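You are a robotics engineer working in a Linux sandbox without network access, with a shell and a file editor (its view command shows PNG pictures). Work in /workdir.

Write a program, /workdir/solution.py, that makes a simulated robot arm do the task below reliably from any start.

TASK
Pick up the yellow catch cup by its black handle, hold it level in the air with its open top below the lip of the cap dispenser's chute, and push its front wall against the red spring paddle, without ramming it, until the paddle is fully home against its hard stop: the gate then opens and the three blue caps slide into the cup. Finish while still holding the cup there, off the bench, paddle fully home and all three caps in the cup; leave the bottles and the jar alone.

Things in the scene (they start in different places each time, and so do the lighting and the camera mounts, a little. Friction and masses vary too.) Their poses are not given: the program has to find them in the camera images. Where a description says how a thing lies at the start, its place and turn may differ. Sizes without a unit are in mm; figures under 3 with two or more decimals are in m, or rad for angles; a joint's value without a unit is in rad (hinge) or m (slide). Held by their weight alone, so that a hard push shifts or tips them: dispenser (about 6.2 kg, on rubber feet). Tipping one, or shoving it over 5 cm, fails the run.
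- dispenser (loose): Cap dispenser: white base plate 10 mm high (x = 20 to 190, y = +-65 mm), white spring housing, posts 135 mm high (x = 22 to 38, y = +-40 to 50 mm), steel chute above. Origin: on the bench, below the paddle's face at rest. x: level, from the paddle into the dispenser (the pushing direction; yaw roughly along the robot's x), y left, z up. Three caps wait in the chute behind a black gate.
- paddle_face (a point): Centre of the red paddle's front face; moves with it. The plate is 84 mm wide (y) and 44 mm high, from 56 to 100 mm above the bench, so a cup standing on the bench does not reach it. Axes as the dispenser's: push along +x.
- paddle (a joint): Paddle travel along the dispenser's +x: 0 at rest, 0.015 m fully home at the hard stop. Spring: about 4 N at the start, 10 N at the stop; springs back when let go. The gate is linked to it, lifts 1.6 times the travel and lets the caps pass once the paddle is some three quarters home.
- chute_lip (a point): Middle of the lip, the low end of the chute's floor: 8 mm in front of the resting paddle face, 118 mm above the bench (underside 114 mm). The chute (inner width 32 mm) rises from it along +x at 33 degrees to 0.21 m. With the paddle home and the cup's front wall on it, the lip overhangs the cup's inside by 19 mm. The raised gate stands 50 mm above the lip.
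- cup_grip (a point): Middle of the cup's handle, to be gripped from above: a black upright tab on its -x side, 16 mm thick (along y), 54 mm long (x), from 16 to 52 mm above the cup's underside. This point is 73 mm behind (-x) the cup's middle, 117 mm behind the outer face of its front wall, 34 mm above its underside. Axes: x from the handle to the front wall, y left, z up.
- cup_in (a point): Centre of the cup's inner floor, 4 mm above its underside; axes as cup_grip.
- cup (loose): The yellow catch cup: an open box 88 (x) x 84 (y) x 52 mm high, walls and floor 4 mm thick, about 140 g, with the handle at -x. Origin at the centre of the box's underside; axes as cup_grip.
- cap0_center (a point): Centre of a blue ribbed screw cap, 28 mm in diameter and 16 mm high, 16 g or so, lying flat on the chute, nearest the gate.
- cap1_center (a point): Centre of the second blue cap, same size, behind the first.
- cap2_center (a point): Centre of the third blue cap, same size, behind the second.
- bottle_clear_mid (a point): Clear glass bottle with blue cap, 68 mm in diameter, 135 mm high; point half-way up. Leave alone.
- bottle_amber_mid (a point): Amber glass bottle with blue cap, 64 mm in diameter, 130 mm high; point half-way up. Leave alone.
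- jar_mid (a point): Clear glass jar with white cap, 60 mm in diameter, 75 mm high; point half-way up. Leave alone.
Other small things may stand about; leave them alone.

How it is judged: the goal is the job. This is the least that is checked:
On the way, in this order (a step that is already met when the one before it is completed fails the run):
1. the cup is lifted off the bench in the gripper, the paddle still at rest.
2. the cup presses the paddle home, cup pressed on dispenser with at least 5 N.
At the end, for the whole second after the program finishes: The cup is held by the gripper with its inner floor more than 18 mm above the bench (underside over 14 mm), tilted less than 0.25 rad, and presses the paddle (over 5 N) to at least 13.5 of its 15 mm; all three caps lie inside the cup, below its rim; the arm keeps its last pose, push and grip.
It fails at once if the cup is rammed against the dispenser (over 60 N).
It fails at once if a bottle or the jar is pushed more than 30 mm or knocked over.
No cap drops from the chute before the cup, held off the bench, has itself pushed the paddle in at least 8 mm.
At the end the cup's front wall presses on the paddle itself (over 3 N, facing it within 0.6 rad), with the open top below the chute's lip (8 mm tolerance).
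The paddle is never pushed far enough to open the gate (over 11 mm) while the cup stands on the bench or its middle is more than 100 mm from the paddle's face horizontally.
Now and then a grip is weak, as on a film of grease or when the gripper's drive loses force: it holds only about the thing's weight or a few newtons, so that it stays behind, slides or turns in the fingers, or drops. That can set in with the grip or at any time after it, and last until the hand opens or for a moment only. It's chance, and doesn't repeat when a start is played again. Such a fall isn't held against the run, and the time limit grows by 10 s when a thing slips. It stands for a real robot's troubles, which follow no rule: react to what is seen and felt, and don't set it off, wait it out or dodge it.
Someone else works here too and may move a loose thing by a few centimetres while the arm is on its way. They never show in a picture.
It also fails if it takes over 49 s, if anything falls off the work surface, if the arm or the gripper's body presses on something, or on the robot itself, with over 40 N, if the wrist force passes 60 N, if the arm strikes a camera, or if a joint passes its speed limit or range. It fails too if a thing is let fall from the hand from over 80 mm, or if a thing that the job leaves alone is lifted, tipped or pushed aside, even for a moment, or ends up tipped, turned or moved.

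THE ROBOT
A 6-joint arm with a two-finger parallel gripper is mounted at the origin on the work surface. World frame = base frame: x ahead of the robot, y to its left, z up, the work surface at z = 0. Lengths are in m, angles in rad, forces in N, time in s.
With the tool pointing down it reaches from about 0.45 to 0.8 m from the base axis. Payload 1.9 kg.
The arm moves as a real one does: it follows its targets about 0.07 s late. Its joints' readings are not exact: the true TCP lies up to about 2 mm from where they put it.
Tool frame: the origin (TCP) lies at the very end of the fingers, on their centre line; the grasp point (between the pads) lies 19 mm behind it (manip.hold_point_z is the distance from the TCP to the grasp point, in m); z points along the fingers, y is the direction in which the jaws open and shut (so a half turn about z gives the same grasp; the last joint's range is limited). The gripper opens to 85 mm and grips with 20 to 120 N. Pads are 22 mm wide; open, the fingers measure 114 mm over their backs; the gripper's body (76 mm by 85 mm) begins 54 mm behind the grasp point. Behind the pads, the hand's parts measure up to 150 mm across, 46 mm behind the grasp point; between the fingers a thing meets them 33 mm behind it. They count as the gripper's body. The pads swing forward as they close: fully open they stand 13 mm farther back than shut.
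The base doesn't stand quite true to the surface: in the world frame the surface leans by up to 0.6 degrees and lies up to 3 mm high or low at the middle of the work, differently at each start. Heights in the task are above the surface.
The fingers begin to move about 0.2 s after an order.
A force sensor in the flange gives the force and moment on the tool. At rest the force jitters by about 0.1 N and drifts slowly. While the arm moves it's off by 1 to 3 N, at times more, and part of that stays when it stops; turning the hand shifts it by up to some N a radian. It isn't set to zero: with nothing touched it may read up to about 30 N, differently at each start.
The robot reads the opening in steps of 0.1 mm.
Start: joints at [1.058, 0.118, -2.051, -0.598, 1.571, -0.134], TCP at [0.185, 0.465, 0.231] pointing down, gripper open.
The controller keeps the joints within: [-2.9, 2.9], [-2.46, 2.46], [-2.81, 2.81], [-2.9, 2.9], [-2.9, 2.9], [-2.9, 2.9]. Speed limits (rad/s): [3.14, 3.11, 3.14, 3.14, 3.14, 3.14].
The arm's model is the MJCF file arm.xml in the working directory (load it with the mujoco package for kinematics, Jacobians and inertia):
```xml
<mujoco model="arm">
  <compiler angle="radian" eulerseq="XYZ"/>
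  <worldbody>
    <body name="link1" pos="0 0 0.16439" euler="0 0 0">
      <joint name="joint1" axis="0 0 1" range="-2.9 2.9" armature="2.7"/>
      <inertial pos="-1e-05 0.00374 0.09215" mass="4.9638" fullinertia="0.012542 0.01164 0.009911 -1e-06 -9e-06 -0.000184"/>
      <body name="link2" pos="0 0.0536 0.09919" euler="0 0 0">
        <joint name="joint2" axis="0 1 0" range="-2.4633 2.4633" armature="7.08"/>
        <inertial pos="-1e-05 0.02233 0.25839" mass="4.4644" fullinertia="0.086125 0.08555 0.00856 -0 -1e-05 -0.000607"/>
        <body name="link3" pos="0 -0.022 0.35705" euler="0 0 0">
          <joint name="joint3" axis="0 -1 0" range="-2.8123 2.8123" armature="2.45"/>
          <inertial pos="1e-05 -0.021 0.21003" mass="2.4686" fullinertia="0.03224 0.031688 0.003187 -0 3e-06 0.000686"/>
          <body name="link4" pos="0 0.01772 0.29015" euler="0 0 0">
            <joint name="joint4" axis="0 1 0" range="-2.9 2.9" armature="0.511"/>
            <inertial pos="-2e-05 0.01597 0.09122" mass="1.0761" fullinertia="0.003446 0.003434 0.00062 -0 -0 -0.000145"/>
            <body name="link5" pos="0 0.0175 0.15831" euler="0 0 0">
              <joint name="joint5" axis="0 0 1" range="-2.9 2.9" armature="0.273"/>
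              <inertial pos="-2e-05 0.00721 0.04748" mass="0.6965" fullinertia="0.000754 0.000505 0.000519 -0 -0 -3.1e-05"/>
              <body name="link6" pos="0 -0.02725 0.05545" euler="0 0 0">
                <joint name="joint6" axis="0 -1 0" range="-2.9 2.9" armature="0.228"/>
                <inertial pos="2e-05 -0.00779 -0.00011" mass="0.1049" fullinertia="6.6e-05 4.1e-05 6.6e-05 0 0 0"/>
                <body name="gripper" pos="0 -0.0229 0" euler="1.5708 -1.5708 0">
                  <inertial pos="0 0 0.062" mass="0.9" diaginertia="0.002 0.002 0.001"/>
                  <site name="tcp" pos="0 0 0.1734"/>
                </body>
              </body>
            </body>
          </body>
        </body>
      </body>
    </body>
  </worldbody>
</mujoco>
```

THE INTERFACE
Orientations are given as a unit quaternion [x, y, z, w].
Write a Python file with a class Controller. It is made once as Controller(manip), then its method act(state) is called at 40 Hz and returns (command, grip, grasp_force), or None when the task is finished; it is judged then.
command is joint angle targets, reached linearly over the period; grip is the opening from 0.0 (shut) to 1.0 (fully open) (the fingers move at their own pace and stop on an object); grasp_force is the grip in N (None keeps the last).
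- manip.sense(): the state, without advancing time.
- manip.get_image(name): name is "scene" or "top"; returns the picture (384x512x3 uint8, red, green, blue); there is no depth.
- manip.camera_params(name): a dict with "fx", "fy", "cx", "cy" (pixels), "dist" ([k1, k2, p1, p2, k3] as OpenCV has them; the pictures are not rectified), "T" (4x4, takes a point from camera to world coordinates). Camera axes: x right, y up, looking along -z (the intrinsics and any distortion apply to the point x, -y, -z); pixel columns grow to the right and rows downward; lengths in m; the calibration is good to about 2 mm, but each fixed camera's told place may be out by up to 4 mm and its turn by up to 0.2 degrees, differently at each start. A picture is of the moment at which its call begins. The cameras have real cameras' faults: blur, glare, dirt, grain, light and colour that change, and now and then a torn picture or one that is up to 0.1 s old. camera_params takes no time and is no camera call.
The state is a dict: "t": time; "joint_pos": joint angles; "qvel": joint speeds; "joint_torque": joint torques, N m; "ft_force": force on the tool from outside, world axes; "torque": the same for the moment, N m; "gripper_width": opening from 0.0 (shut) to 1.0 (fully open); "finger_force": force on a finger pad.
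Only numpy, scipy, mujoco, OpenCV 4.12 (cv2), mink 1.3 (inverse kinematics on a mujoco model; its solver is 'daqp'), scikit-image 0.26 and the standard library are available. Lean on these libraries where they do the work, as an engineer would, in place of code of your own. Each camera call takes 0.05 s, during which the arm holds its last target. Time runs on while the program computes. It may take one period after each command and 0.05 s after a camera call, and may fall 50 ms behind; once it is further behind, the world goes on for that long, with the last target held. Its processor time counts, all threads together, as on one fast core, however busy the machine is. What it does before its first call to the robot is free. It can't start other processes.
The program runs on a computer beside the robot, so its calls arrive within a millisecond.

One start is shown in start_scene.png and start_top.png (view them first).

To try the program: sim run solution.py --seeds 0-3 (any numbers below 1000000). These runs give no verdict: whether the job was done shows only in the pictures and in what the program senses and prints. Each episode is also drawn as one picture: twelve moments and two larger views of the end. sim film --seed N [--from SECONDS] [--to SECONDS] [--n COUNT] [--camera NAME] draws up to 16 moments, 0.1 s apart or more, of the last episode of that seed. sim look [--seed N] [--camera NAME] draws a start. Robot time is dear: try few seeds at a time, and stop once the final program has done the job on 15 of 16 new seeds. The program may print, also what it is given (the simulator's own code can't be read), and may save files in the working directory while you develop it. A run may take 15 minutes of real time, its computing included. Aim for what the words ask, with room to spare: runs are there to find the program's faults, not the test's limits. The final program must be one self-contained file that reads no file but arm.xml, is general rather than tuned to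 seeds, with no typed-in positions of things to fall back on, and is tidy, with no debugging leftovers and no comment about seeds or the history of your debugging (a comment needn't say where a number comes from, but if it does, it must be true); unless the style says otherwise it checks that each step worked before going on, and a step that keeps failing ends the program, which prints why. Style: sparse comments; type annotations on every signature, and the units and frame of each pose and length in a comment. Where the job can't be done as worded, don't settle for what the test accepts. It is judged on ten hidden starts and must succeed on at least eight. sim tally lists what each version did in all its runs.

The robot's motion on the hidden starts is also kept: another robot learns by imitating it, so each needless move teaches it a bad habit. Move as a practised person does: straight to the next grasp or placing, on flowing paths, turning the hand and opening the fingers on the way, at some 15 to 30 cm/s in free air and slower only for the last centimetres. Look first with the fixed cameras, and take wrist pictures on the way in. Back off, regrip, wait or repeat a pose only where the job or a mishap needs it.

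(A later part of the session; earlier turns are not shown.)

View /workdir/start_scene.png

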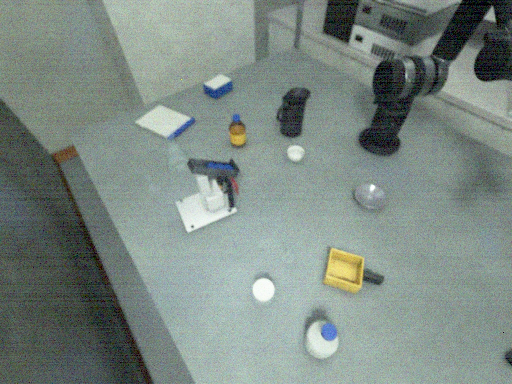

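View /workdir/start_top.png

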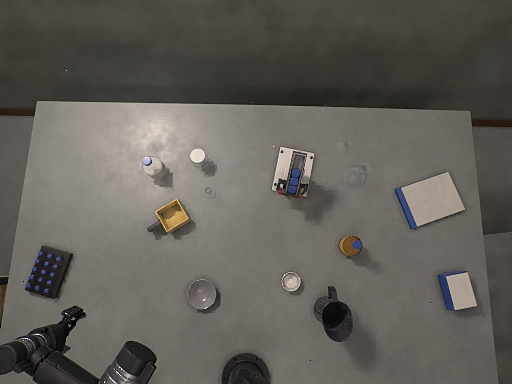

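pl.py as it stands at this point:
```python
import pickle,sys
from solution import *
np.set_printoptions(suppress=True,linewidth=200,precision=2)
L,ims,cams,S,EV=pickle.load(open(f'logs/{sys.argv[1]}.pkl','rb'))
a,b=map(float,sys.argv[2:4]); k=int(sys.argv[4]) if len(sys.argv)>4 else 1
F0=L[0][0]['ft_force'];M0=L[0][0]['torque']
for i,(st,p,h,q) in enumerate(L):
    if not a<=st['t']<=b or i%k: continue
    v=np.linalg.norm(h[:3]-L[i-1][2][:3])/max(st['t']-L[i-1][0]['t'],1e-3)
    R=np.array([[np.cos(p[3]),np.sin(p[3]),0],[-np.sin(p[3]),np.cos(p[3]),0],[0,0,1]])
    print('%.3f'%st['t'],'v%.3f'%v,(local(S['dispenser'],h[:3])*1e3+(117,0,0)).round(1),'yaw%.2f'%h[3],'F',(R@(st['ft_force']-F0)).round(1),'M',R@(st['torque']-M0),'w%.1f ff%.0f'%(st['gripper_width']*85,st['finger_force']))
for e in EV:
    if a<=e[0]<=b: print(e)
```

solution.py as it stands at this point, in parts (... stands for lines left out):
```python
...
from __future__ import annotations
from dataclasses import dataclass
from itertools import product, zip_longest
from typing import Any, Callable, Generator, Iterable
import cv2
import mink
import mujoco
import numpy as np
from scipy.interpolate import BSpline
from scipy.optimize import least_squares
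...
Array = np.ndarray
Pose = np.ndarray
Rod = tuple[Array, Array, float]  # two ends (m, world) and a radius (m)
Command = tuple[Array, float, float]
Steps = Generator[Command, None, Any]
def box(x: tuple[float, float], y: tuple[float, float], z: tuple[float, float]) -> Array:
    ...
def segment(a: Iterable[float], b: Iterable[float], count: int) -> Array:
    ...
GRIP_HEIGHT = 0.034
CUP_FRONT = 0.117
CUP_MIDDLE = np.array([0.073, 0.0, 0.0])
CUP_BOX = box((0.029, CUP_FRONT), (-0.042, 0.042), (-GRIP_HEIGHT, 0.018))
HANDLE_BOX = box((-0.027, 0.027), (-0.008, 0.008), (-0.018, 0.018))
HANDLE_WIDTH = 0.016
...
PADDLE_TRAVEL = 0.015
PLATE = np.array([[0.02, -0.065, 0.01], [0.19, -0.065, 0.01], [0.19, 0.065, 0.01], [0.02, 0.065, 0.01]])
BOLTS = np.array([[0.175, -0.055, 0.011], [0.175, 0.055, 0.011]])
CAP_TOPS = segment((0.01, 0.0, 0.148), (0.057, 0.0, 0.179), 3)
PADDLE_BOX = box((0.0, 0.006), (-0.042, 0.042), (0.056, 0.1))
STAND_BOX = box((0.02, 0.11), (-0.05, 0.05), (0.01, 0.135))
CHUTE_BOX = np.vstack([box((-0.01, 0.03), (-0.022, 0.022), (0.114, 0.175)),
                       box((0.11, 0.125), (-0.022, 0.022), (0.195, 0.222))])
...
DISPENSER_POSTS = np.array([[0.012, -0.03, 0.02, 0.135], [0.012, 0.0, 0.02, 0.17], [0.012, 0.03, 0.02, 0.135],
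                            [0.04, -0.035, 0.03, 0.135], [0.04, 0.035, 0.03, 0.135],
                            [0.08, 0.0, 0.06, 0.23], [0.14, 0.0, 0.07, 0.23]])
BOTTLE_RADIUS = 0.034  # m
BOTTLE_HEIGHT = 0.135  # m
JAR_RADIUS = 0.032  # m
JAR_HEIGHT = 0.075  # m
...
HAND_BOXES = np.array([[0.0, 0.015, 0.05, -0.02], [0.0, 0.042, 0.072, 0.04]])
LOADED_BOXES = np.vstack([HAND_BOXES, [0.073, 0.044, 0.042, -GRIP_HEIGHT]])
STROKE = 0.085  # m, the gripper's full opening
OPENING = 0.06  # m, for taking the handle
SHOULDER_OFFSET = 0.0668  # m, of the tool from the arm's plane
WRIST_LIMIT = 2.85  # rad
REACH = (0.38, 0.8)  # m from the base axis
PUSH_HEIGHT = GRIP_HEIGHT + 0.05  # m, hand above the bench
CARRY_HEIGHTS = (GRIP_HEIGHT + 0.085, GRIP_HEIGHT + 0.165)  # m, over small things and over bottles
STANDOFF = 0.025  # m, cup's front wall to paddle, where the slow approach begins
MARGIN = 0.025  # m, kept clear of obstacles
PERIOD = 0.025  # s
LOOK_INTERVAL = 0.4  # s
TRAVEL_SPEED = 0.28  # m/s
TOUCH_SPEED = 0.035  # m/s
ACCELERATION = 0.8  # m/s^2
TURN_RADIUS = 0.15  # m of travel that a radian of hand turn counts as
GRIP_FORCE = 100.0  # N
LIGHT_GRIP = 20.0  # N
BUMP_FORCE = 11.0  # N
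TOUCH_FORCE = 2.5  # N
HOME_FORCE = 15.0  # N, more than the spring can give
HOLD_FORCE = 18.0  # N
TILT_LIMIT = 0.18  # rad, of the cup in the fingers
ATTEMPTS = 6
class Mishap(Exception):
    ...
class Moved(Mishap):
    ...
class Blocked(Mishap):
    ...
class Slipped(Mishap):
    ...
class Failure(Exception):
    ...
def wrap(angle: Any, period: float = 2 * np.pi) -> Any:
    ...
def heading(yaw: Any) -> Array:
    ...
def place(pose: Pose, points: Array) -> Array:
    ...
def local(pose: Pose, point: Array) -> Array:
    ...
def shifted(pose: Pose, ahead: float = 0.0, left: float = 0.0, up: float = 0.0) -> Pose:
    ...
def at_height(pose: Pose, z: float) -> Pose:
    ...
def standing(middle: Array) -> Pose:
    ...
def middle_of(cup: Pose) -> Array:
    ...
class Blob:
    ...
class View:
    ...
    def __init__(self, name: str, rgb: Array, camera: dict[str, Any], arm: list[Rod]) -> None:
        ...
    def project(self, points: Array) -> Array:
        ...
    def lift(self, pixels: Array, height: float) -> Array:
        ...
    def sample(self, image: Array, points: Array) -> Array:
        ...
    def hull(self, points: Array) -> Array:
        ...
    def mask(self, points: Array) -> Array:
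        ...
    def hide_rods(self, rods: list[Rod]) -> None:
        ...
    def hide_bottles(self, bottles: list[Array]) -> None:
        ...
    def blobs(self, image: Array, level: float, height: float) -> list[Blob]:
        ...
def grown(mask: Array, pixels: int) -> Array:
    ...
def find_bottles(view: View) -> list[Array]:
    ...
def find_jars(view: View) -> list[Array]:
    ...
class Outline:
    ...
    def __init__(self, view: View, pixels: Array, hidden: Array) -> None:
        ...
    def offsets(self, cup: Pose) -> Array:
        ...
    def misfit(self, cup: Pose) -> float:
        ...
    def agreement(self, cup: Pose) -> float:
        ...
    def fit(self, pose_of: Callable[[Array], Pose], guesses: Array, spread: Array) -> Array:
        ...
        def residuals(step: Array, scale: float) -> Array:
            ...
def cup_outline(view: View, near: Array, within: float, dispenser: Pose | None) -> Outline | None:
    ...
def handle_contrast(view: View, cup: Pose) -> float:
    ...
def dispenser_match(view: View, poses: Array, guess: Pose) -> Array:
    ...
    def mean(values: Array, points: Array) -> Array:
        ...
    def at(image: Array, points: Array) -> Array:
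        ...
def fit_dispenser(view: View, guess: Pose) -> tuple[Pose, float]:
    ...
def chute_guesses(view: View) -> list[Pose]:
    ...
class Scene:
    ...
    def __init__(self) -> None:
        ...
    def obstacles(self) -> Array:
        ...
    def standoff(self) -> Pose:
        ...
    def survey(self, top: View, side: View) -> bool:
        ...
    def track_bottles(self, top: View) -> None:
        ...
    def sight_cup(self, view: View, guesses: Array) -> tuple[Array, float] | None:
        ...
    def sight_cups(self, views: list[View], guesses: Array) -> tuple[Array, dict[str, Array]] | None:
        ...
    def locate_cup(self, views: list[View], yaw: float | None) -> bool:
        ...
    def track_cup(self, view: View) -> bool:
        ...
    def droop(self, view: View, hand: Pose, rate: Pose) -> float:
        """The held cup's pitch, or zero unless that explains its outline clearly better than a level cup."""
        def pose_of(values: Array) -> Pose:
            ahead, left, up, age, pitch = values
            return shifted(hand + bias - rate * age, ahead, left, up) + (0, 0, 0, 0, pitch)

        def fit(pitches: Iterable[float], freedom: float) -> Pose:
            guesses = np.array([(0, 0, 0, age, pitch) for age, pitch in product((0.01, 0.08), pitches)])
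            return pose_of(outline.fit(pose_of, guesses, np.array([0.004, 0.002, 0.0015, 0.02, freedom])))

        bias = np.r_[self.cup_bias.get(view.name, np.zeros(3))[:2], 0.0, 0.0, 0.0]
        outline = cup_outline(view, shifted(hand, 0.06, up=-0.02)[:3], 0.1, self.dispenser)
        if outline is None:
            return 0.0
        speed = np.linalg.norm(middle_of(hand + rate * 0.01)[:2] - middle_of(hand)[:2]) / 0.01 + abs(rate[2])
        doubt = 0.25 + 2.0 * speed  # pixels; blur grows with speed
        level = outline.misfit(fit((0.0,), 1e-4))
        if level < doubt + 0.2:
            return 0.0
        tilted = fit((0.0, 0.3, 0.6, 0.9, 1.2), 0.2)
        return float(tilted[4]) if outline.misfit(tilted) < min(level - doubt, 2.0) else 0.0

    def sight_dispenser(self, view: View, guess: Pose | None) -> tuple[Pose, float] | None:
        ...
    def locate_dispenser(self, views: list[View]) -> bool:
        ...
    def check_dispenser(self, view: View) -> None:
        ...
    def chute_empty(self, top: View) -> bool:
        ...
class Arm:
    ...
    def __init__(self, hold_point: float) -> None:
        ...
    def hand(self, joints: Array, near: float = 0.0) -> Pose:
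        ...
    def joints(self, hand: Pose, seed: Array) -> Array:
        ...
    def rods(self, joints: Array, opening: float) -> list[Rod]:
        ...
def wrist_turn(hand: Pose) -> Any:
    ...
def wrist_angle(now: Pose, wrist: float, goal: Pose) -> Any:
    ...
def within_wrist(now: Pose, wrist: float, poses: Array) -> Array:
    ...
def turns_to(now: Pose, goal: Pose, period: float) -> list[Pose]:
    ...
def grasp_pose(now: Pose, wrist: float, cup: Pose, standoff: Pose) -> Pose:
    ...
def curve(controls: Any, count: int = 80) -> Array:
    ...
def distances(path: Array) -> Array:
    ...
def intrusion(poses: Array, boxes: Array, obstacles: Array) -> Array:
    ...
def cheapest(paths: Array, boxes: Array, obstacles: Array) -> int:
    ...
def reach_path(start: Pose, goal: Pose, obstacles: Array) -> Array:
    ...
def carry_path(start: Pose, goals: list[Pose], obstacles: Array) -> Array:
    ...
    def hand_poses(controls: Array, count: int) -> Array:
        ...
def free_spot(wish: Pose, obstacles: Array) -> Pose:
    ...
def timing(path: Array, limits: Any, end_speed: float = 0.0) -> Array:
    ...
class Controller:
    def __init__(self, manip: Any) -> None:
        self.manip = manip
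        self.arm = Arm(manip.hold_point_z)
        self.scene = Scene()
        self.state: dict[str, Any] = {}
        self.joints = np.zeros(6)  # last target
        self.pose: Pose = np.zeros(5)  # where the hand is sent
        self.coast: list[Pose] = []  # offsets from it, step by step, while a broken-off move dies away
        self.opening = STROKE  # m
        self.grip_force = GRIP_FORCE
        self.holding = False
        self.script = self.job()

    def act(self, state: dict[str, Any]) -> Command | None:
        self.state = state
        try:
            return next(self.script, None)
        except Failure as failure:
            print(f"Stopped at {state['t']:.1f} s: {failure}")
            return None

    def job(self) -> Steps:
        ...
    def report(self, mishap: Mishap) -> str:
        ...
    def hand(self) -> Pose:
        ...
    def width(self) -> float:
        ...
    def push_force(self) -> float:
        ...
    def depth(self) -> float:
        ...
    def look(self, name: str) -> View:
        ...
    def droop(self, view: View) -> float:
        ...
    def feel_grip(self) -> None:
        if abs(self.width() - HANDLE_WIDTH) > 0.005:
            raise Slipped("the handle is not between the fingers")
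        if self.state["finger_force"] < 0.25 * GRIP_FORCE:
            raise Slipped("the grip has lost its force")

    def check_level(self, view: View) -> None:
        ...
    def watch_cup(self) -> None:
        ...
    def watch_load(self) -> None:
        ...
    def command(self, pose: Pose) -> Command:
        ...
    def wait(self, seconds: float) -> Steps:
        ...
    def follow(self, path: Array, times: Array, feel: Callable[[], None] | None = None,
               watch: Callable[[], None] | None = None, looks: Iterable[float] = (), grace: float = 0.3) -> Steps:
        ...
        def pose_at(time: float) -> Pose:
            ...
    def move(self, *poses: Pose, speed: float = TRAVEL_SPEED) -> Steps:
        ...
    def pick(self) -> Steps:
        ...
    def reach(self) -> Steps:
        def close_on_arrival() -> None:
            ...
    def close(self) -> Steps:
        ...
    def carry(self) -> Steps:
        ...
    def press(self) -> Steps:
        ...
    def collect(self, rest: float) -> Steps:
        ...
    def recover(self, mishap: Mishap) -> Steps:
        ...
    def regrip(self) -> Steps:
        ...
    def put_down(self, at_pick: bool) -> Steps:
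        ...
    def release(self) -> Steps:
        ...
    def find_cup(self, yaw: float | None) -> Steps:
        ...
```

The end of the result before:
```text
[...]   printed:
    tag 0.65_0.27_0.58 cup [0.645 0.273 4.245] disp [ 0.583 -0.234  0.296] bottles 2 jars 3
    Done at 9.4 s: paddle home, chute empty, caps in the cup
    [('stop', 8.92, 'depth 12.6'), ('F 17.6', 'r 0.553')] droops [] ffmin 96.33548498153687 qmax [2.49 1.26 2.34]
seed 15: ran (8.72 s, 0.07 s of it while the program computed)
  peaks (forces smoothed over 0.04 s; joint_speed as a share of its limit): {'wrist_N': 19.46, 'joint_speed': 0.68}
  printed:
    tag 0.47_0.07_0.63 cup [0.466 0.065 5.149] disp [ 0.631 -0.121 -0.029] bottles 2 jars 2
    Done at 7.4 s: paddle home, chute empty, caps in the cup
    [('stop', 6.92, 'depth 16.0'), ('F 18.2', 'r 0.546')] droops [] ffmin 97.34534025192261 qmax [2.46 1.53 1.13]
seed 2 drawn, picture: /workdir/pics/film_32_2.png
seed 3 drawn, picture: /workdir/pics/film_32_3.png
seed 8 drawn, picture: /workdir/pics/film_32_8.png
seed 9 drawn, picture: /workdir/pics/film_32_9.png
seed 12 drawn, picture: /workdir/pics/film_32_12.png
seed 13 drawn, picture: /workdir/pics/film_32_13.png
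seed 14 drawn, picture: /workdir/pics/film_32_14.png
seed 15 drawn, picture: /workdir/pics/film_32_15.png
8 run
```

```bash
cd /workdir; python - <<'E'
import pickle,numpy as np
L,ims,cams,S,EV=pickle.load(open('logs/0.39_0.27_0.62.pkl','rb'))
for st,p,h,q in L:
    if st['t']>3 and st['finger_force']<90: print(round(st['t'],3),h.round(3),st['gripper_width']*85,st['finger_force'])
print([e for e in EV if e[1]=='droop'])
E
python pl.py 0.44_0.20_0.59 1.5 4.5 2 | cut -c1-60; python pl.py 0.39_0.27_0.62 3 7 3| cut -c1-160
python - <<'E'
import cv2,numpy as np
T=[cv2.imread(f'/workdir/pics/film_32_{s}.png')[675:1125] for s in (2,3,8,9,12,13,14,15)]
T=[cv2.resize(np.hstack([t[130:330,250:450],t[100:300,770:970]]),None,fx=2,fy=2,interpolation=cv2.INTER_CUBIC) for t in T]
cv2.imwrite('/workdir/pics/z.png',np.vstack([np.hstack(T[i:i+2]) for i in range(0,8,2)]))
E
```

View /workdir/pics/z.png

```text
3.375 [0.412 0.232 0.12  1.289 0.   ] 15.016334894613582 72.7385687828064
3.4 [0.412 0.226 0.12  1.261 0.   ] 15.548829039812645 29.84004110097885
[(3.05, 'droop', 0.0, 0.012), (3.45, 'droop', 0.0, 0.024), (3.88, 'droop', 0.0, 0.027), (4.28, 'droop', 0.0, 0.031), (4.7, 'droop', 0.0, 0.028), (5.1, 'droop', 0.0, 0.028), (5.5, 'droop', 0.0, 0.016), (6.6, 'droop', 0.0, 0.028)]
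1.533 v0.226 [-33.9 481.1 166.8] yaw-0.10 F [-2.  -2.6 -0.8]
1.583 v0.222 [-28.4 472.2 162.9] yaw-0.15 F [-2.  -3.4 -0.9]
1.633 v0.220 [-23.  463.5 159. ] yaw-0.21 F [-2.8 -3.9  1.2]
1.683 v0.219 [-17.5 454.8 155.2] yaw-0.27 F [-2.7 -4.3  1.7]
1.733 v0.220 [-12.  446.1 151.4] yaw-0.33 F [-2.4 -4.1 -1.1]
1.833 v0.173 [ -1.9 429.1 142.7] yaw-0.44 F [-2.1 -4.   0.2]
1.883 v0.223 [  3.  420.6 138.5] yaw-0.50 F [-2.2 -2.7  0.9]
1.933 v0.230 [  7.8 411.7 133.2] yaw-0.56 F [-1.1 -4.4 -1.1]
1.983 v0.222 [ 12.3 403.1 127.5] yaw-0.62 F [-0.2 -3.5 -0.4]
2.033 v0.211 [ 17.  395.2 122. ] yaw-0.67 F [-1.3 -4.3  0.4]
2.083 v0.200 [ 21.6 388.1 116.4] yaw-0.72 F [-2.9 -3.4 -0.8]
2.133 v0.190 [ 25.8 381.7 110.6] yaw-0.76 F [-2.6 -3.3  0.4]
2.233 v0.139 [ 31.2 372.2  96.9] yaw-0.82 F [-1.8 -3.3  0.6]
2.283 v0.111 [ 32.8 369.9  92. ] yaw-0.83 F [-2.1 -5.1  0.4]
2.333 v0.112 [ 35.  367.9  87.1] yaw-0.85 F [-1.3 -3.3  0.1]
2.383 v0.105 [ 34.3 366.1  82.3] yaw-0.86 F [-1.9 -2.1  1.3]
2.433 v0.095 [ 30.8 364.1  79.8] yaw-0.87 F [-2.4 -2.5 -0.6]
2.483 v0.100 [ 26.1 362.3  80. ] yaw-0.88 F [-2.4 -4.  -0.9]
2.533 v0.075 [ 22.8 360.9  82.1] yaw-0.89 F [-1.7 -4.6  0.2]
2.583 v0.025 [ 21.7 360.2  83.4] yaw-0.89 F [-1.8 -4.9 -0.2]
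2.633 v0.037 [ 22.  359.8  82.5] yaw-0.90 F [-1.4 -3.7  2.1]
2.683 v0.102 [ 22.4 359.7  78.2] yaw-0.90 F [-2.2 -4.1  1.9]
2.733 v0.131 [ 22.  359.6  71.8] yaw-0.90 F [-2.  -3.6  0.7]
2.783 v0.125 [ 21.4 359.5  65.5] yaw-0.90 F [-1.9 -4.2  0.7]
2.833 v0.108 [ 21.2 359.5  59.9] yaw-0.90 F [-2.2 -4.8  0.3]
2.883 v0.097 [ 21.  359.5  54.9] yaw-0.90 F [-2.4 -3.1  0.7]
2.933 v0.091 [ 20.7 359.5  50.3] yaw-0.90 F [-1.8 -3.   0. ]
2.983 v0.088 [ 20.4 359.4  45.8] yaw-0.90 F [-1.5 -4.2  0.2]
3.033 v0.083 [ 19.9 359.4  41.6] yaw-0.90 F [-2.  -4.7  0.2]
3.083 v0.070 [ 19.2 359.3  38. ] yaw-0.90 F [-1.9 -5.5 -0.3]
3.183 v0.034 [ 18.4 359.3  34. ] yaw-0.90 F [-1.8 -4.  -1.1]
3.283 v0.013 [ 19.3 359.2  34.3] yaw-0.90 F [-2.  -4.1 -0.4]
3.333 v0.008 [ 19.8 359.1  34.5] yaw-0.90 F [-1.7 -4.5 -0.4]
3.383 v0.005 [ 20.  359.1  34.6] yaw-0.90 F [-1.7 -4.8 -0.7]
3.433 v0.003 [ 20.2 359.   34.7] yaw-0.90 F [-1.6 -3.9 -1.1]
3.483 v0.013 [ 20.8 359.   35.1] yaw5.38 F [-1.8 -6.3  3.3] 
3.533 v0.001 [ 20.9 359.1  35.2] yaw5.38 F [-2.3 -4.9  2.9] 
3.583 v0.010 [ 20.8 359.1  35.5] yaw5.38 F [-1.9 -4.1 -2.6] 
3.633 v0.029 [ 20.4 359.   36.6] yaw5.38 F [-2.1 -4.4 -2.7] 
3.683 v0.074 [ 20.2 359.   39.6] yaw5.38 F [-1.9 -5.4 -4.1] 
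3.733 v0.130 [ 20.5 359.   45.4] yaw5.38 F [-0.9 -5.7 -4.7] 
3.783 v0.178 [ 20.9 359.   53.7] yaw5.38 F [-1.5 -4.5 -4.2] 
3.833 v0.217 [ 21.  358.6  64.1] yaw5.38 F [-2.  -4.6 -3.1] 
3.883 v0.252 [ 20.7 357.5  76.2] yaw5.39 F [-2.3 -3.9 -2.3] 
3.983 v0.265 [ 21.1 351.1 101.8] yaw5.41 F [-2.  -3.3  0.3] 
4.033 v0.188 [ 21.2 345.9 109.8] yaw5.43 F [-4.  -2.3 -0.4] 
4.083 v0.219 [ 18.9 336.8 114.5] yaw5.46 F [-3.5 -2.3 -2.7] 
4.133 v0.248 [ 16.  325.6 117.8] yaw5.50 F [-2.6 -3.6 -1.2] 
4.183 v0.259 [ 12.9 313.2 119.7] yaw5.53 F [-3.3 -2.1 -0.9] 
4.233 v0.263 [  9.6 300.6 120.1] yaw5.57 F [-2.1 -2.5 -1.2] 
4.283 v0.262 [  5.9 288.  119.5] yaw5.61 F [-3.7 -3.7 -2.1] 
4.383 v0.267 [ -0.3 262.2 119. ] yaw5.70 F [-1.8 -4.1 -1.7] 
4.433 v0.239 [ -2.4 251.5 118.9] yaw5.72 F [-3.9 -1.4 -2.9] 
4.483 v0.266 [ -5.  238.6 118.8] yaw5.77 F [-3.1 -1.7 -2.2] 
(1.73, 'sight_cup', ('scene', (array([-0.  , -0.  ,  0.01]),
(2.13, 'sight_cup', ('scene', (array([-0.02, -0.01, -0.02]),
(3.11, 'sight_cup', ('scene', (array([ 0.  , -0.  , -0.01]),
(3.18, 'sight_dispenser', ('top', (array([0., 0., 0.]), 1.39
(3.91, 'droop', 0.0, 0.016)
(3.91, 'sight_dispenser', ('scene', (array([ 0., -0.,  0.]),
(4.31, 'droop', 0.0, 0.016)
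(4.31, 'sight_dispenser', ('scene', (array([0., 0., 0.]), 1.
3.050 v0.264 [-85.4 283.7  83.4] yaw1.54 F [-1.6  1.1 -1.9] M [-0.02  0.04  0.05] w14.8 ff97
3.175 v0.183 [-81.8 274.4 110.8] yaw1.49 F [ 2.7 -0.8 -0.1] M [-0.02 -0.06  0.03] w14.8 ff97
3.250 v0.219 [-81.3 260.5 117.3] yaw1.42 F [ 1.1 -1.  -2.1] M [-0.01  0.04  0.01] w14.8 ff97
3.325 v0.235 [-80.6 243.4 120.3] yaw1.34 F [ 0.6 -1.2  0.7] M [0.02 0.1  0.06] w14.7 ff97
3.400 v0.235 [-80.6 225.8 120.1] yaw1.26 F [ 0.2 -0.1 -0.3] M [ 0.01  0.01 -0.01] w15.5 ff30
3.525 v0.234 [-78.8 196.8 119.5] yaw1.11 F [-0.2  0.3 -2.6] M [-0.13  0.19 -0.04] w14.7 ff100
3.600 v0.224 [-77.3 181.9 119.4] yaw1.04 F [1.8 1.5 0.4] M [ 0.03  0.04 -0.02] w14.7 ff100
3.675 v0.222 [-75.5 165.1 119.3] yaw0.94 F [ 2.   1.  -0.6] M [ 0.04  0.05 -0.03] w14.7 ff100
3.750 v0.216 [-73.7 148.9 119.2] yaw0.85 F [ 0.1  0.7 -0.6] M [ 0.07  0.05 -0.04] w14.7 ff100
3.825 v0.214 [-71.6 132.9 119.2] yaw0.76 F [ 0.7  1.3 -2.3] M [ 0.07  0.04 -0.04] w14.7 ff100
3.950 v0.223 [-67.3 105.8 119.2] yaw0.60 F [ 0.8  0.5 -1.7] M [-0.05  0.08 -0.08] w14.7 ff100
4.025 v0.219 [-64.8  91.4 119.3] yaw0.53 F [-0.2  5.8 -0.8] M [ 0.14  0.03 -0.05] w14.7 ff100
4.100 v0.219 [-62.5  75.  119.3] yaw0.43 F [-1.3  4.8 -2.9] M [ 0.15  0.08 -0.06] w14.7 ff100
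4.175 v0.219 [-59.   59.  119.7] yaw0.34 F [-1.3  4.7 -1.1] M [ 0.16  0.06 -0.07] w14.7 ff100
4.250 v0.221 [-55.   43.  118.3] yaw0.26 F [-1.5  4.4 -1.8] M [ 0.19  0.08 -0.07] w14.7 ff100
4.375 v0.175 [-47.6  17.8 110. ] yaw0.13 F [-3.   7.6 -0.7] M [ 0.29  0.1  -0.05] w14.7 ff100
4.450 v0.202 [-43.3   7.1 100.4] yaw0.09 F [-0.8  3.6  0.1] M [ 0.13  0.06 -0.07] w14.7 ff100
4.525 v0.159 [-39.4   1.3  89.2] yaw0.07 F [-3.   5.1 -2.6] M [ 0.16  0.12 -0.07] w14.7 ff100
4.600 v0.121 [-32.4  -0.7  83.9] yaw0.06 F [-2.2  5.8 -0.6] M [ 0.24  0.05 -0.06] w14.7 ff100
4.675 v0.080 [-25.2  -2.1  84.8] yaw0.06 F [-0.7  6.3 -0.6] M [ 0.23 -0.01 -0.06] w14.7 ff100
4.800 v0.011 [-21.3  -2.4  86.2] yaw0.06 F [-2.1  5.7 -1.4] M [ 0.22  0.07 -0.06] w14.7 ff100
4.875 v0.025 [-20.2  -1.7  85.7] yaw0.06 F [-1.8  5.7 -1.1] M [ 0.23  0.09 -0.06] w14.7 ff100
4.950 v0.039 [-17.7  -1.2  85.2] yaw0.06 F [-2.4  6.1 -1.2] M [ 0.23  0.07 -0.06] w14.7 ff100
5.025 v0.038 [-14.8  -0.8  84.8] yaw0.06 F [-2.2  4.9 -1. ] M [ 0.23  0.06 -0.06] w14.7 ff100
5.100 v0.035 [-12.2  -0.5  84.5] yaw0.06 F [-2.3  5.5 -1.3] M [ 0.24  0.06 -0.05] w14.7 ff100
5.225 v0.015 [-9.2 -0.2 84.3] yaw0.06 F [-1.8  5.6 -0.8] M [ 0.23  0.08 -0.06] w14.7 ff100
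5.300 v0.030 [-7.4  0.  84. ] yaw0.06 F [-2.4  5.2 -1.5] M [ 0.23  0.07 -0.05] w14.7 ff100
5.375 v0.040 [-4.6  0.  84. ] yaw0.06 F [-2.9  5.  -2. ] M [ 0.23  0.06 -0.05] w14.7 ff100
5.450 v0.037 [-1.8 -0.  84.1] yaw0.06 F [-1.9  5.6 -1. ] M [ 0.24  0.07 -0.06] w14.7 ff100
5.575 v0.023 [ 1.7  0.1 83.7] yaw0.06 F [-7.   5.6 -0.5] M [ 0.21  0.78 -0.19] w14.7 ff100
5.650 v0.018 [ 2.7  0.1 83.4] yaw0.06 F [-8.3  5.2 -0.2] M [ 0.18  0.89 -0.22] w14.7 ff100
5.725 v0.027 [ 4.6  0.1 83.4] yaw0.06 F [-8.6  5.4 -0.4] M [ 0.22  1.   -0.2 ] w14.7 ff100
5.800 v0.024 [ 6.5  0.1 83.4] yaw0.06 F [-8.8  6.3  0.2] M [ 0.22  1.1  -0.21] w14.7 ff100
5.875 v0.024 [ 8.3  0.1 83.3] yaw0.06 F [-10.5   5.6   0.7] M [ 0.22  1.18 -0.22] w14.7 ff100
5.950 v0.024 [10.1  0.1 83.3] yaw0.06 F [-10.2   5.5   1.4] M [ 0.22  1.26 -0.22] w14.7 ff100
6.025 v0.024 [11.9  0.1 83.2] yaw0.06 F [-11.4   4.9   1.1] M [ 0.22  1.35 -0.23] w14.7 ff100
6.100 v0.024 [13.7  0.1 83.2] yaw0.06 F [-12.2   5.1   1.9] M [ 0.22  1.43 -0.22] w14.7 ff100
6.175 v0.012 [15.   0.1 83.1] yaw0.06 F [-12.    5.2  -0.5] M [ 0.21  1.69 -0.23] w14.7 ff100
6.250 v0.008 [15.3  0.1 82.6] yaw0.06 F [-12.6   5.    0.7] M [ 0.17  1.61 -0.22] w14.7 ff100
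6.325 v0.006 [15.7  0.2 82.4] yaw0.06 F [-19.   6.   3.] M [ 0.15  2.47 -0.25] w14.7 ff100
6.400 v0.009 [15.6  0.2 82. ] yaw0.06 F [-18.9   6.   -2.2] M [ 0.29  2.89 -0.21] w14.7 ff100
6.475 v0.001 [15.6  0.3 81.8] yaw0.06 F [-16.5   5.2   0.1] M [ 0.18  2.43 -0.24] w14.7 ff100
6.550 v0.002 [15.6  0.3 81.7] yaw0.06 F [-17.7   5.3   0.2] M [ 0.21  2.61 -0.23] w14.7 ff100
6.725 v0.000 [15.6  0.3 81.7] yaw0.06 F [-18.3   5.5   0.6] M [ 0.22  2.67 -0.23] w14.7 ff100
6.800 v0.001 [15.6  0.3 81.7] yaw0.06 F [-18.3   5.3   0.5] M [ 0.22  2.68 -0.23] w14.7 ff100
(3.05, 'droop', 0.0, 0.012)
(3.05, 'sight_dispenser', ('scene', (array([0., 0., 0.]), 1.06)), 0.012)
(3.45, 'droop', 0.0, 0.024)
(3.45, 'sight_dispenser', ('scene', (array([0., 0., 0.]), 1.06)), 0.012)
(3.88, 'droop', 0.0, 0.027)
(3.88, 'sight_dispenser', ('scene', (array([0., 0., 0.]), 1.05)), 0.012)
(4.28, 'droop', 0.0, 0.031)
(4.28, 'sight_dispenser', ('scene', (array([0., 0., 0.]), 1.04)), 0.012)
(4.7, 'droop', 0.0, 0.028)
(4.7, 'sight_dispenser', ('scene', (array([0., 0., 0.]), 1.09)), 0.012)
(5.1, 'droop', 0.0, 0.028)
(5.1, 'sight_dispenser', ('scene', (array([-0., -0.,  0.]), 1.08)), 0.012)
(5.5, 'droop', 0.0, 0.016)
(5.5, 'sight_dispenser', ('scene', (array([0., 0., 0.]), 1.06)), 0.012)
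(6.6, 'droop', 0.0, 0.028)
```

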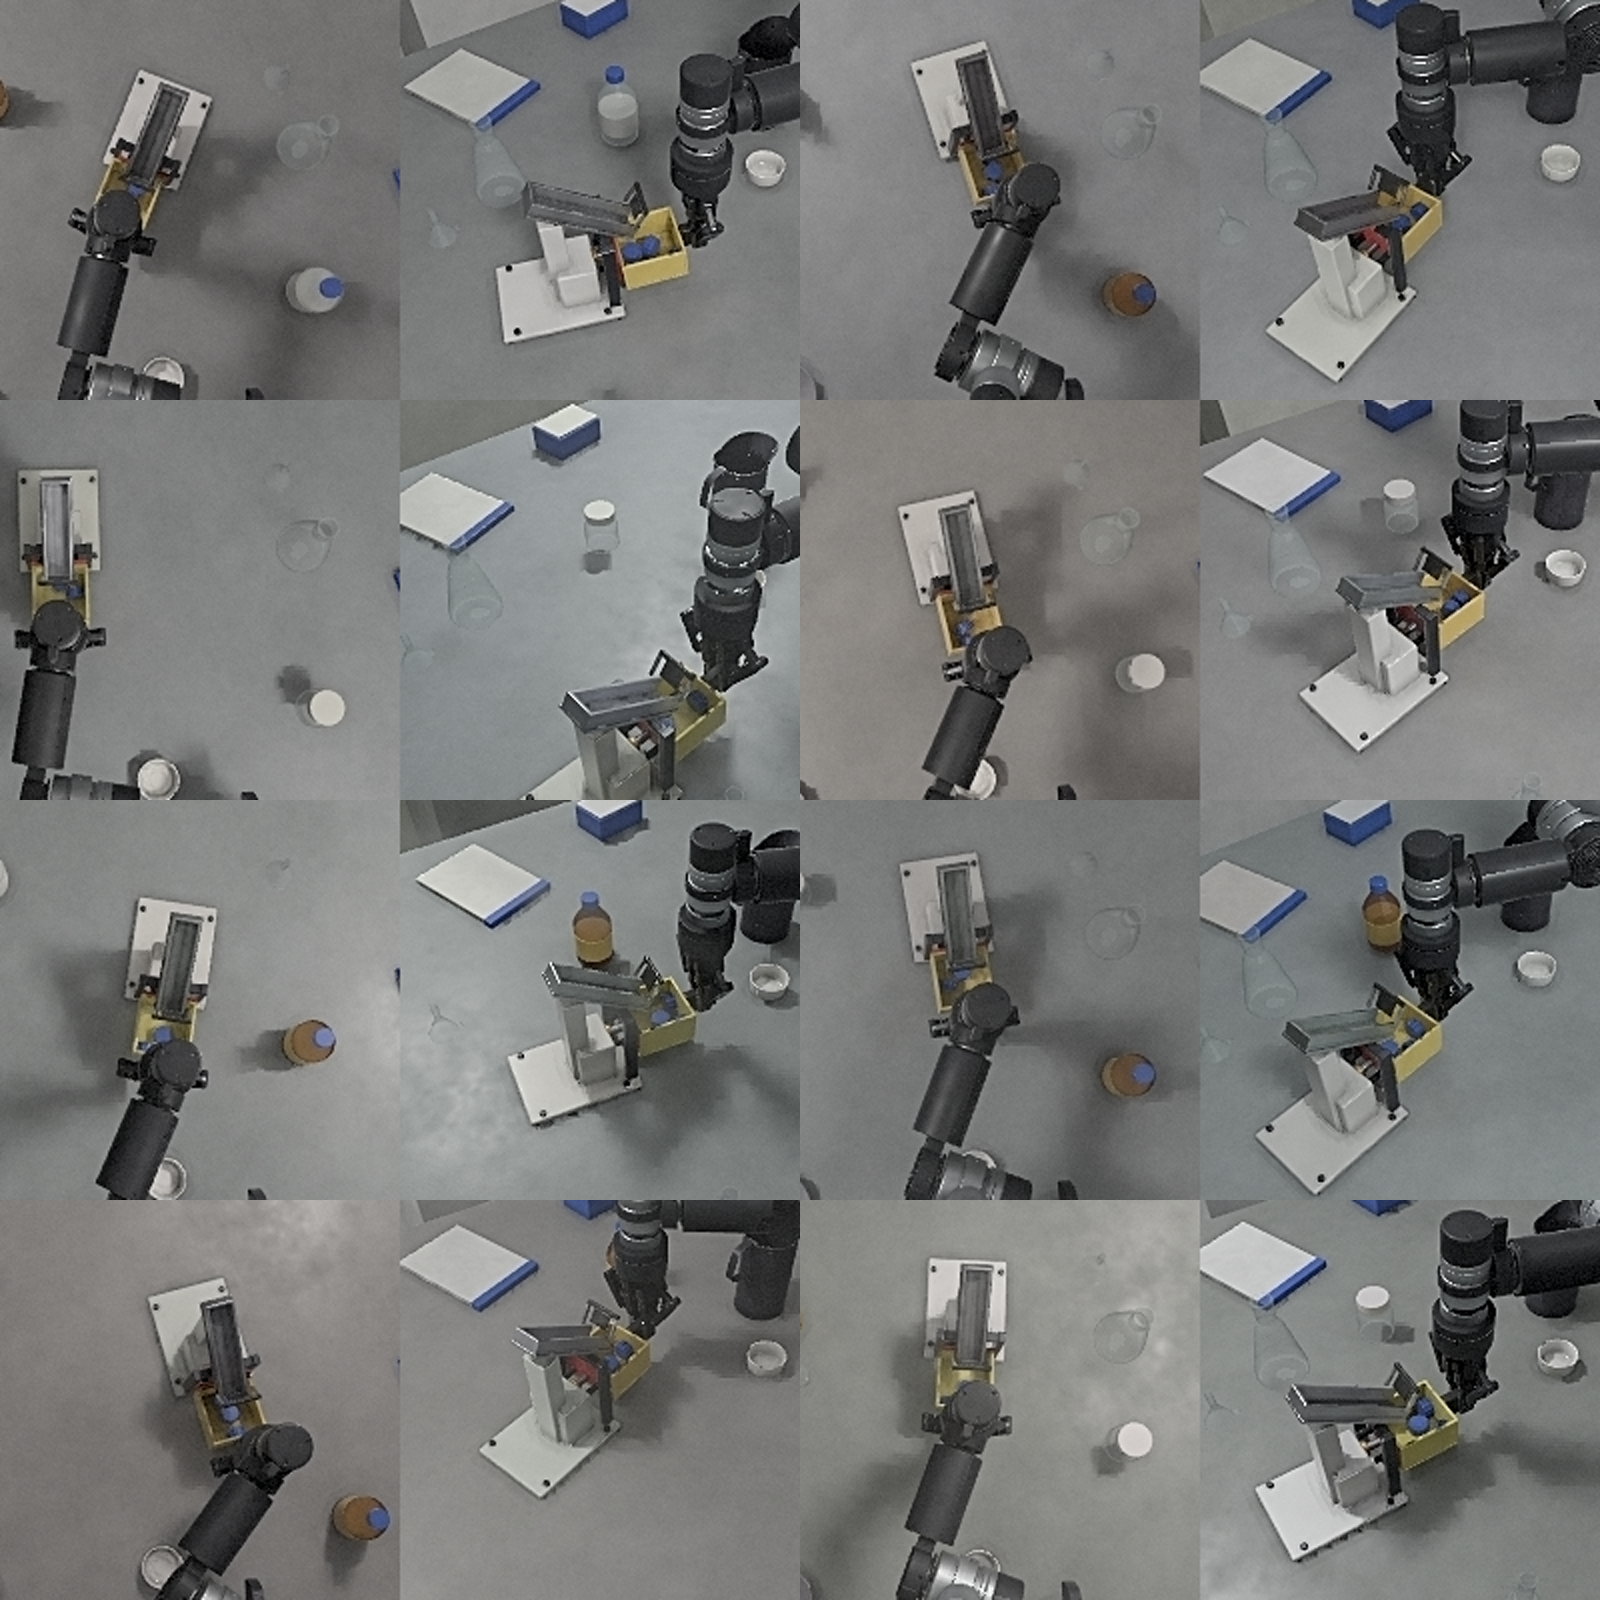

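```bash
cd /workdir; cat > e2.py <<'E'
exec(open('ed.py').read())
rep("doubt = 0.25 + 2.0 * speed","doubt = 0.13 + 2.6 * speed")
rep('''        if self.state["finger_force"] < 0.25 * GRIP_FORCE:
''','''        if self.weak_steps >= 2:
''')
rep('''        self.state = state
        try:''','''        self.state = state
        self.weak_steps = self.weak_steps + 1 if state["finger_force"] < 0.25 * GRIP_FORCE else 0
        try:''')
rep("        self.holding = False\n        self.script","        self.holding = False\n        self.weak_steps = 0  # steps in a row with little force on the pads\n        self.script")
open('solution.py','w').write(s)
E
python e2.py
cat > inj.py <<'E'

_D=Controller
class Controller(_D):
    on=False; used=False; t0=None; tp={}
    def press(s):
        s.tp.setdefault('press',s.state['t']); return (yield from super().press())
    def carry(s):
        s.tp.setdefault('carry',s.state['t']); return (yield from super().carry())
    def act(s,st):
        if s.on and SPOOF: st=dict(st,finger_force=97.)
        c=super().act(st)
        if c is None: return c
        if not s.used and PHASE in s.tp and (st['t']>=s.tp[PHASE]+DELAY if PHASE=='carry' else s.depth()>DELAY):
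            s.on=s.used=True; s.t0=st['t']; print('inject',st['t'])
        if s.on and (s.opening>.03 or st['t']>s.t0+LEN): s.on=False
        return (c[0],GAP/STROKE,c[2]) if s.on else c
E
mk(){ (cat solution.py dbg.py; echo "PHASE,DELAY,LEN,GAP,SPOOF=$2"; cat inj.py) > inj_$1.py; sim run inj_$1.py --seeds $3 2>&1 | cut -c1-200; }
declare -f mk > mk.sh
mk a "'carry',0,99,0.0160,True" 12; mk b "'carry',0.9,99,0.0160,True" 14;  mk c "'press',0.0,99,0.0160,True" 15; mk d "'carry',0.9,0.3,0.03,False" 6
```

```text
seed 12: ran (17.2 s, 0.07 s of it while the program computed)
  peaks (forces smoothed over 0.04 s; joint_speed as a share of its limit): {'wrist_N': 18.2, 'joint_speed': 0.44}
  printed:
    tag 0.37_0.21_0.57 cup [0.372 0.209 5.998] disp [ 0.572 -0.145 -0.135] bottles 2 jars 2
    inject 2.875
    At 6.3 s: the paddle gave no push back
    Done at 15.9 s: paddle home, chute empty, caps in the cup
    [('stop', 15.4, 'depth 17.5'), ('F 17.5', 'r 0.494')] droops [] ffmin 97.0 qmax [2.64 1.77 0.64]
seed 12 drawn, picture: /workdir/pics/film_33_12.png
1 run
seed 14: ran (14.12 s, 0.09 s of it while the program computed)
  peaks (forces smoothed over 0.04 s; joint_speed as a share of its limit): {'wrist_N': 19.19, 'joint_speed': 0.57}
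  printed:
    tag 0.65_0.27_0.58 cup [0.645 0.273 4.245] disp [ 0.583 -0.234  0.296] bottles 2 jars 3
    inject 4.8667
    At 5.6 s: the cup has turned in the fingers by 0.86 rad
    Done at 12.8 s: paddle home, chute empty, caps in the cup
    [('stop', 12.32, 'depth 11.6'), ('F 18.5', 'r 0.552')] droops [0.86, 0.89] ffmin 96.7953872680664 qmax [2.64 1.84 2.34]
seed 14 drawn, picture: /workdir/pics/film_34_14.png
1 run
seed 15: ran (16.63 s, 0.06 s of it while the program computed)
  peaks (forces smoothed over 0.04 s; joint_speed as a share of its limit): {'wrist_N': 19.17, 'joint_speed': 0.68}
  printed:
    tag 0.47_0.07_0.63 cup [0.466 0.065 5.149] disp [ 0.631 -0.121 -0.029] bottles 2 jars 2
    inject 6.1583
    At 7.6 s: the cup gave way before the paddle's stop
    Done at 15.3 s: paddle home, chute empty, caps in the cup
    [('stop', 14.83, 'depth 17.5'), ('F 18.8', 'r 0.547')] droops [0.56] ffmin 97.0 qmax [2.46 1.58 1.13]
seed 15 drawn, picture: /workdir/pics/film_35_15.png
1 run
seed 6: ran (14.67 s, 0.1 s of it while the program computed)
  peaks (forces smoothed over 0.04 s; joint_speed as a share of its limit): {'wrist_N': 18.31, 'joint_speed': 0.6}
  printed:
    tag 0.67_0.23_0.57 cup [0.672 0.234 4.681] disp [ 0.574 -0.085 -0.098] bottles 2 jars 2
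    inject 4.825
    At 5.1 s: the grip has lost its force
    Done at 13.4 s: paddle home, chute empty, caps in the cup
    [('stop', 12.88, 'depth 17.4'), ('F 18.2', 'r 0.483')] droops [] ffmin 0.0 qmax [2.52 1.43 1.84]
seed 6 drawn, picture: /workdir/pics/film_36_6.png
1 run
```

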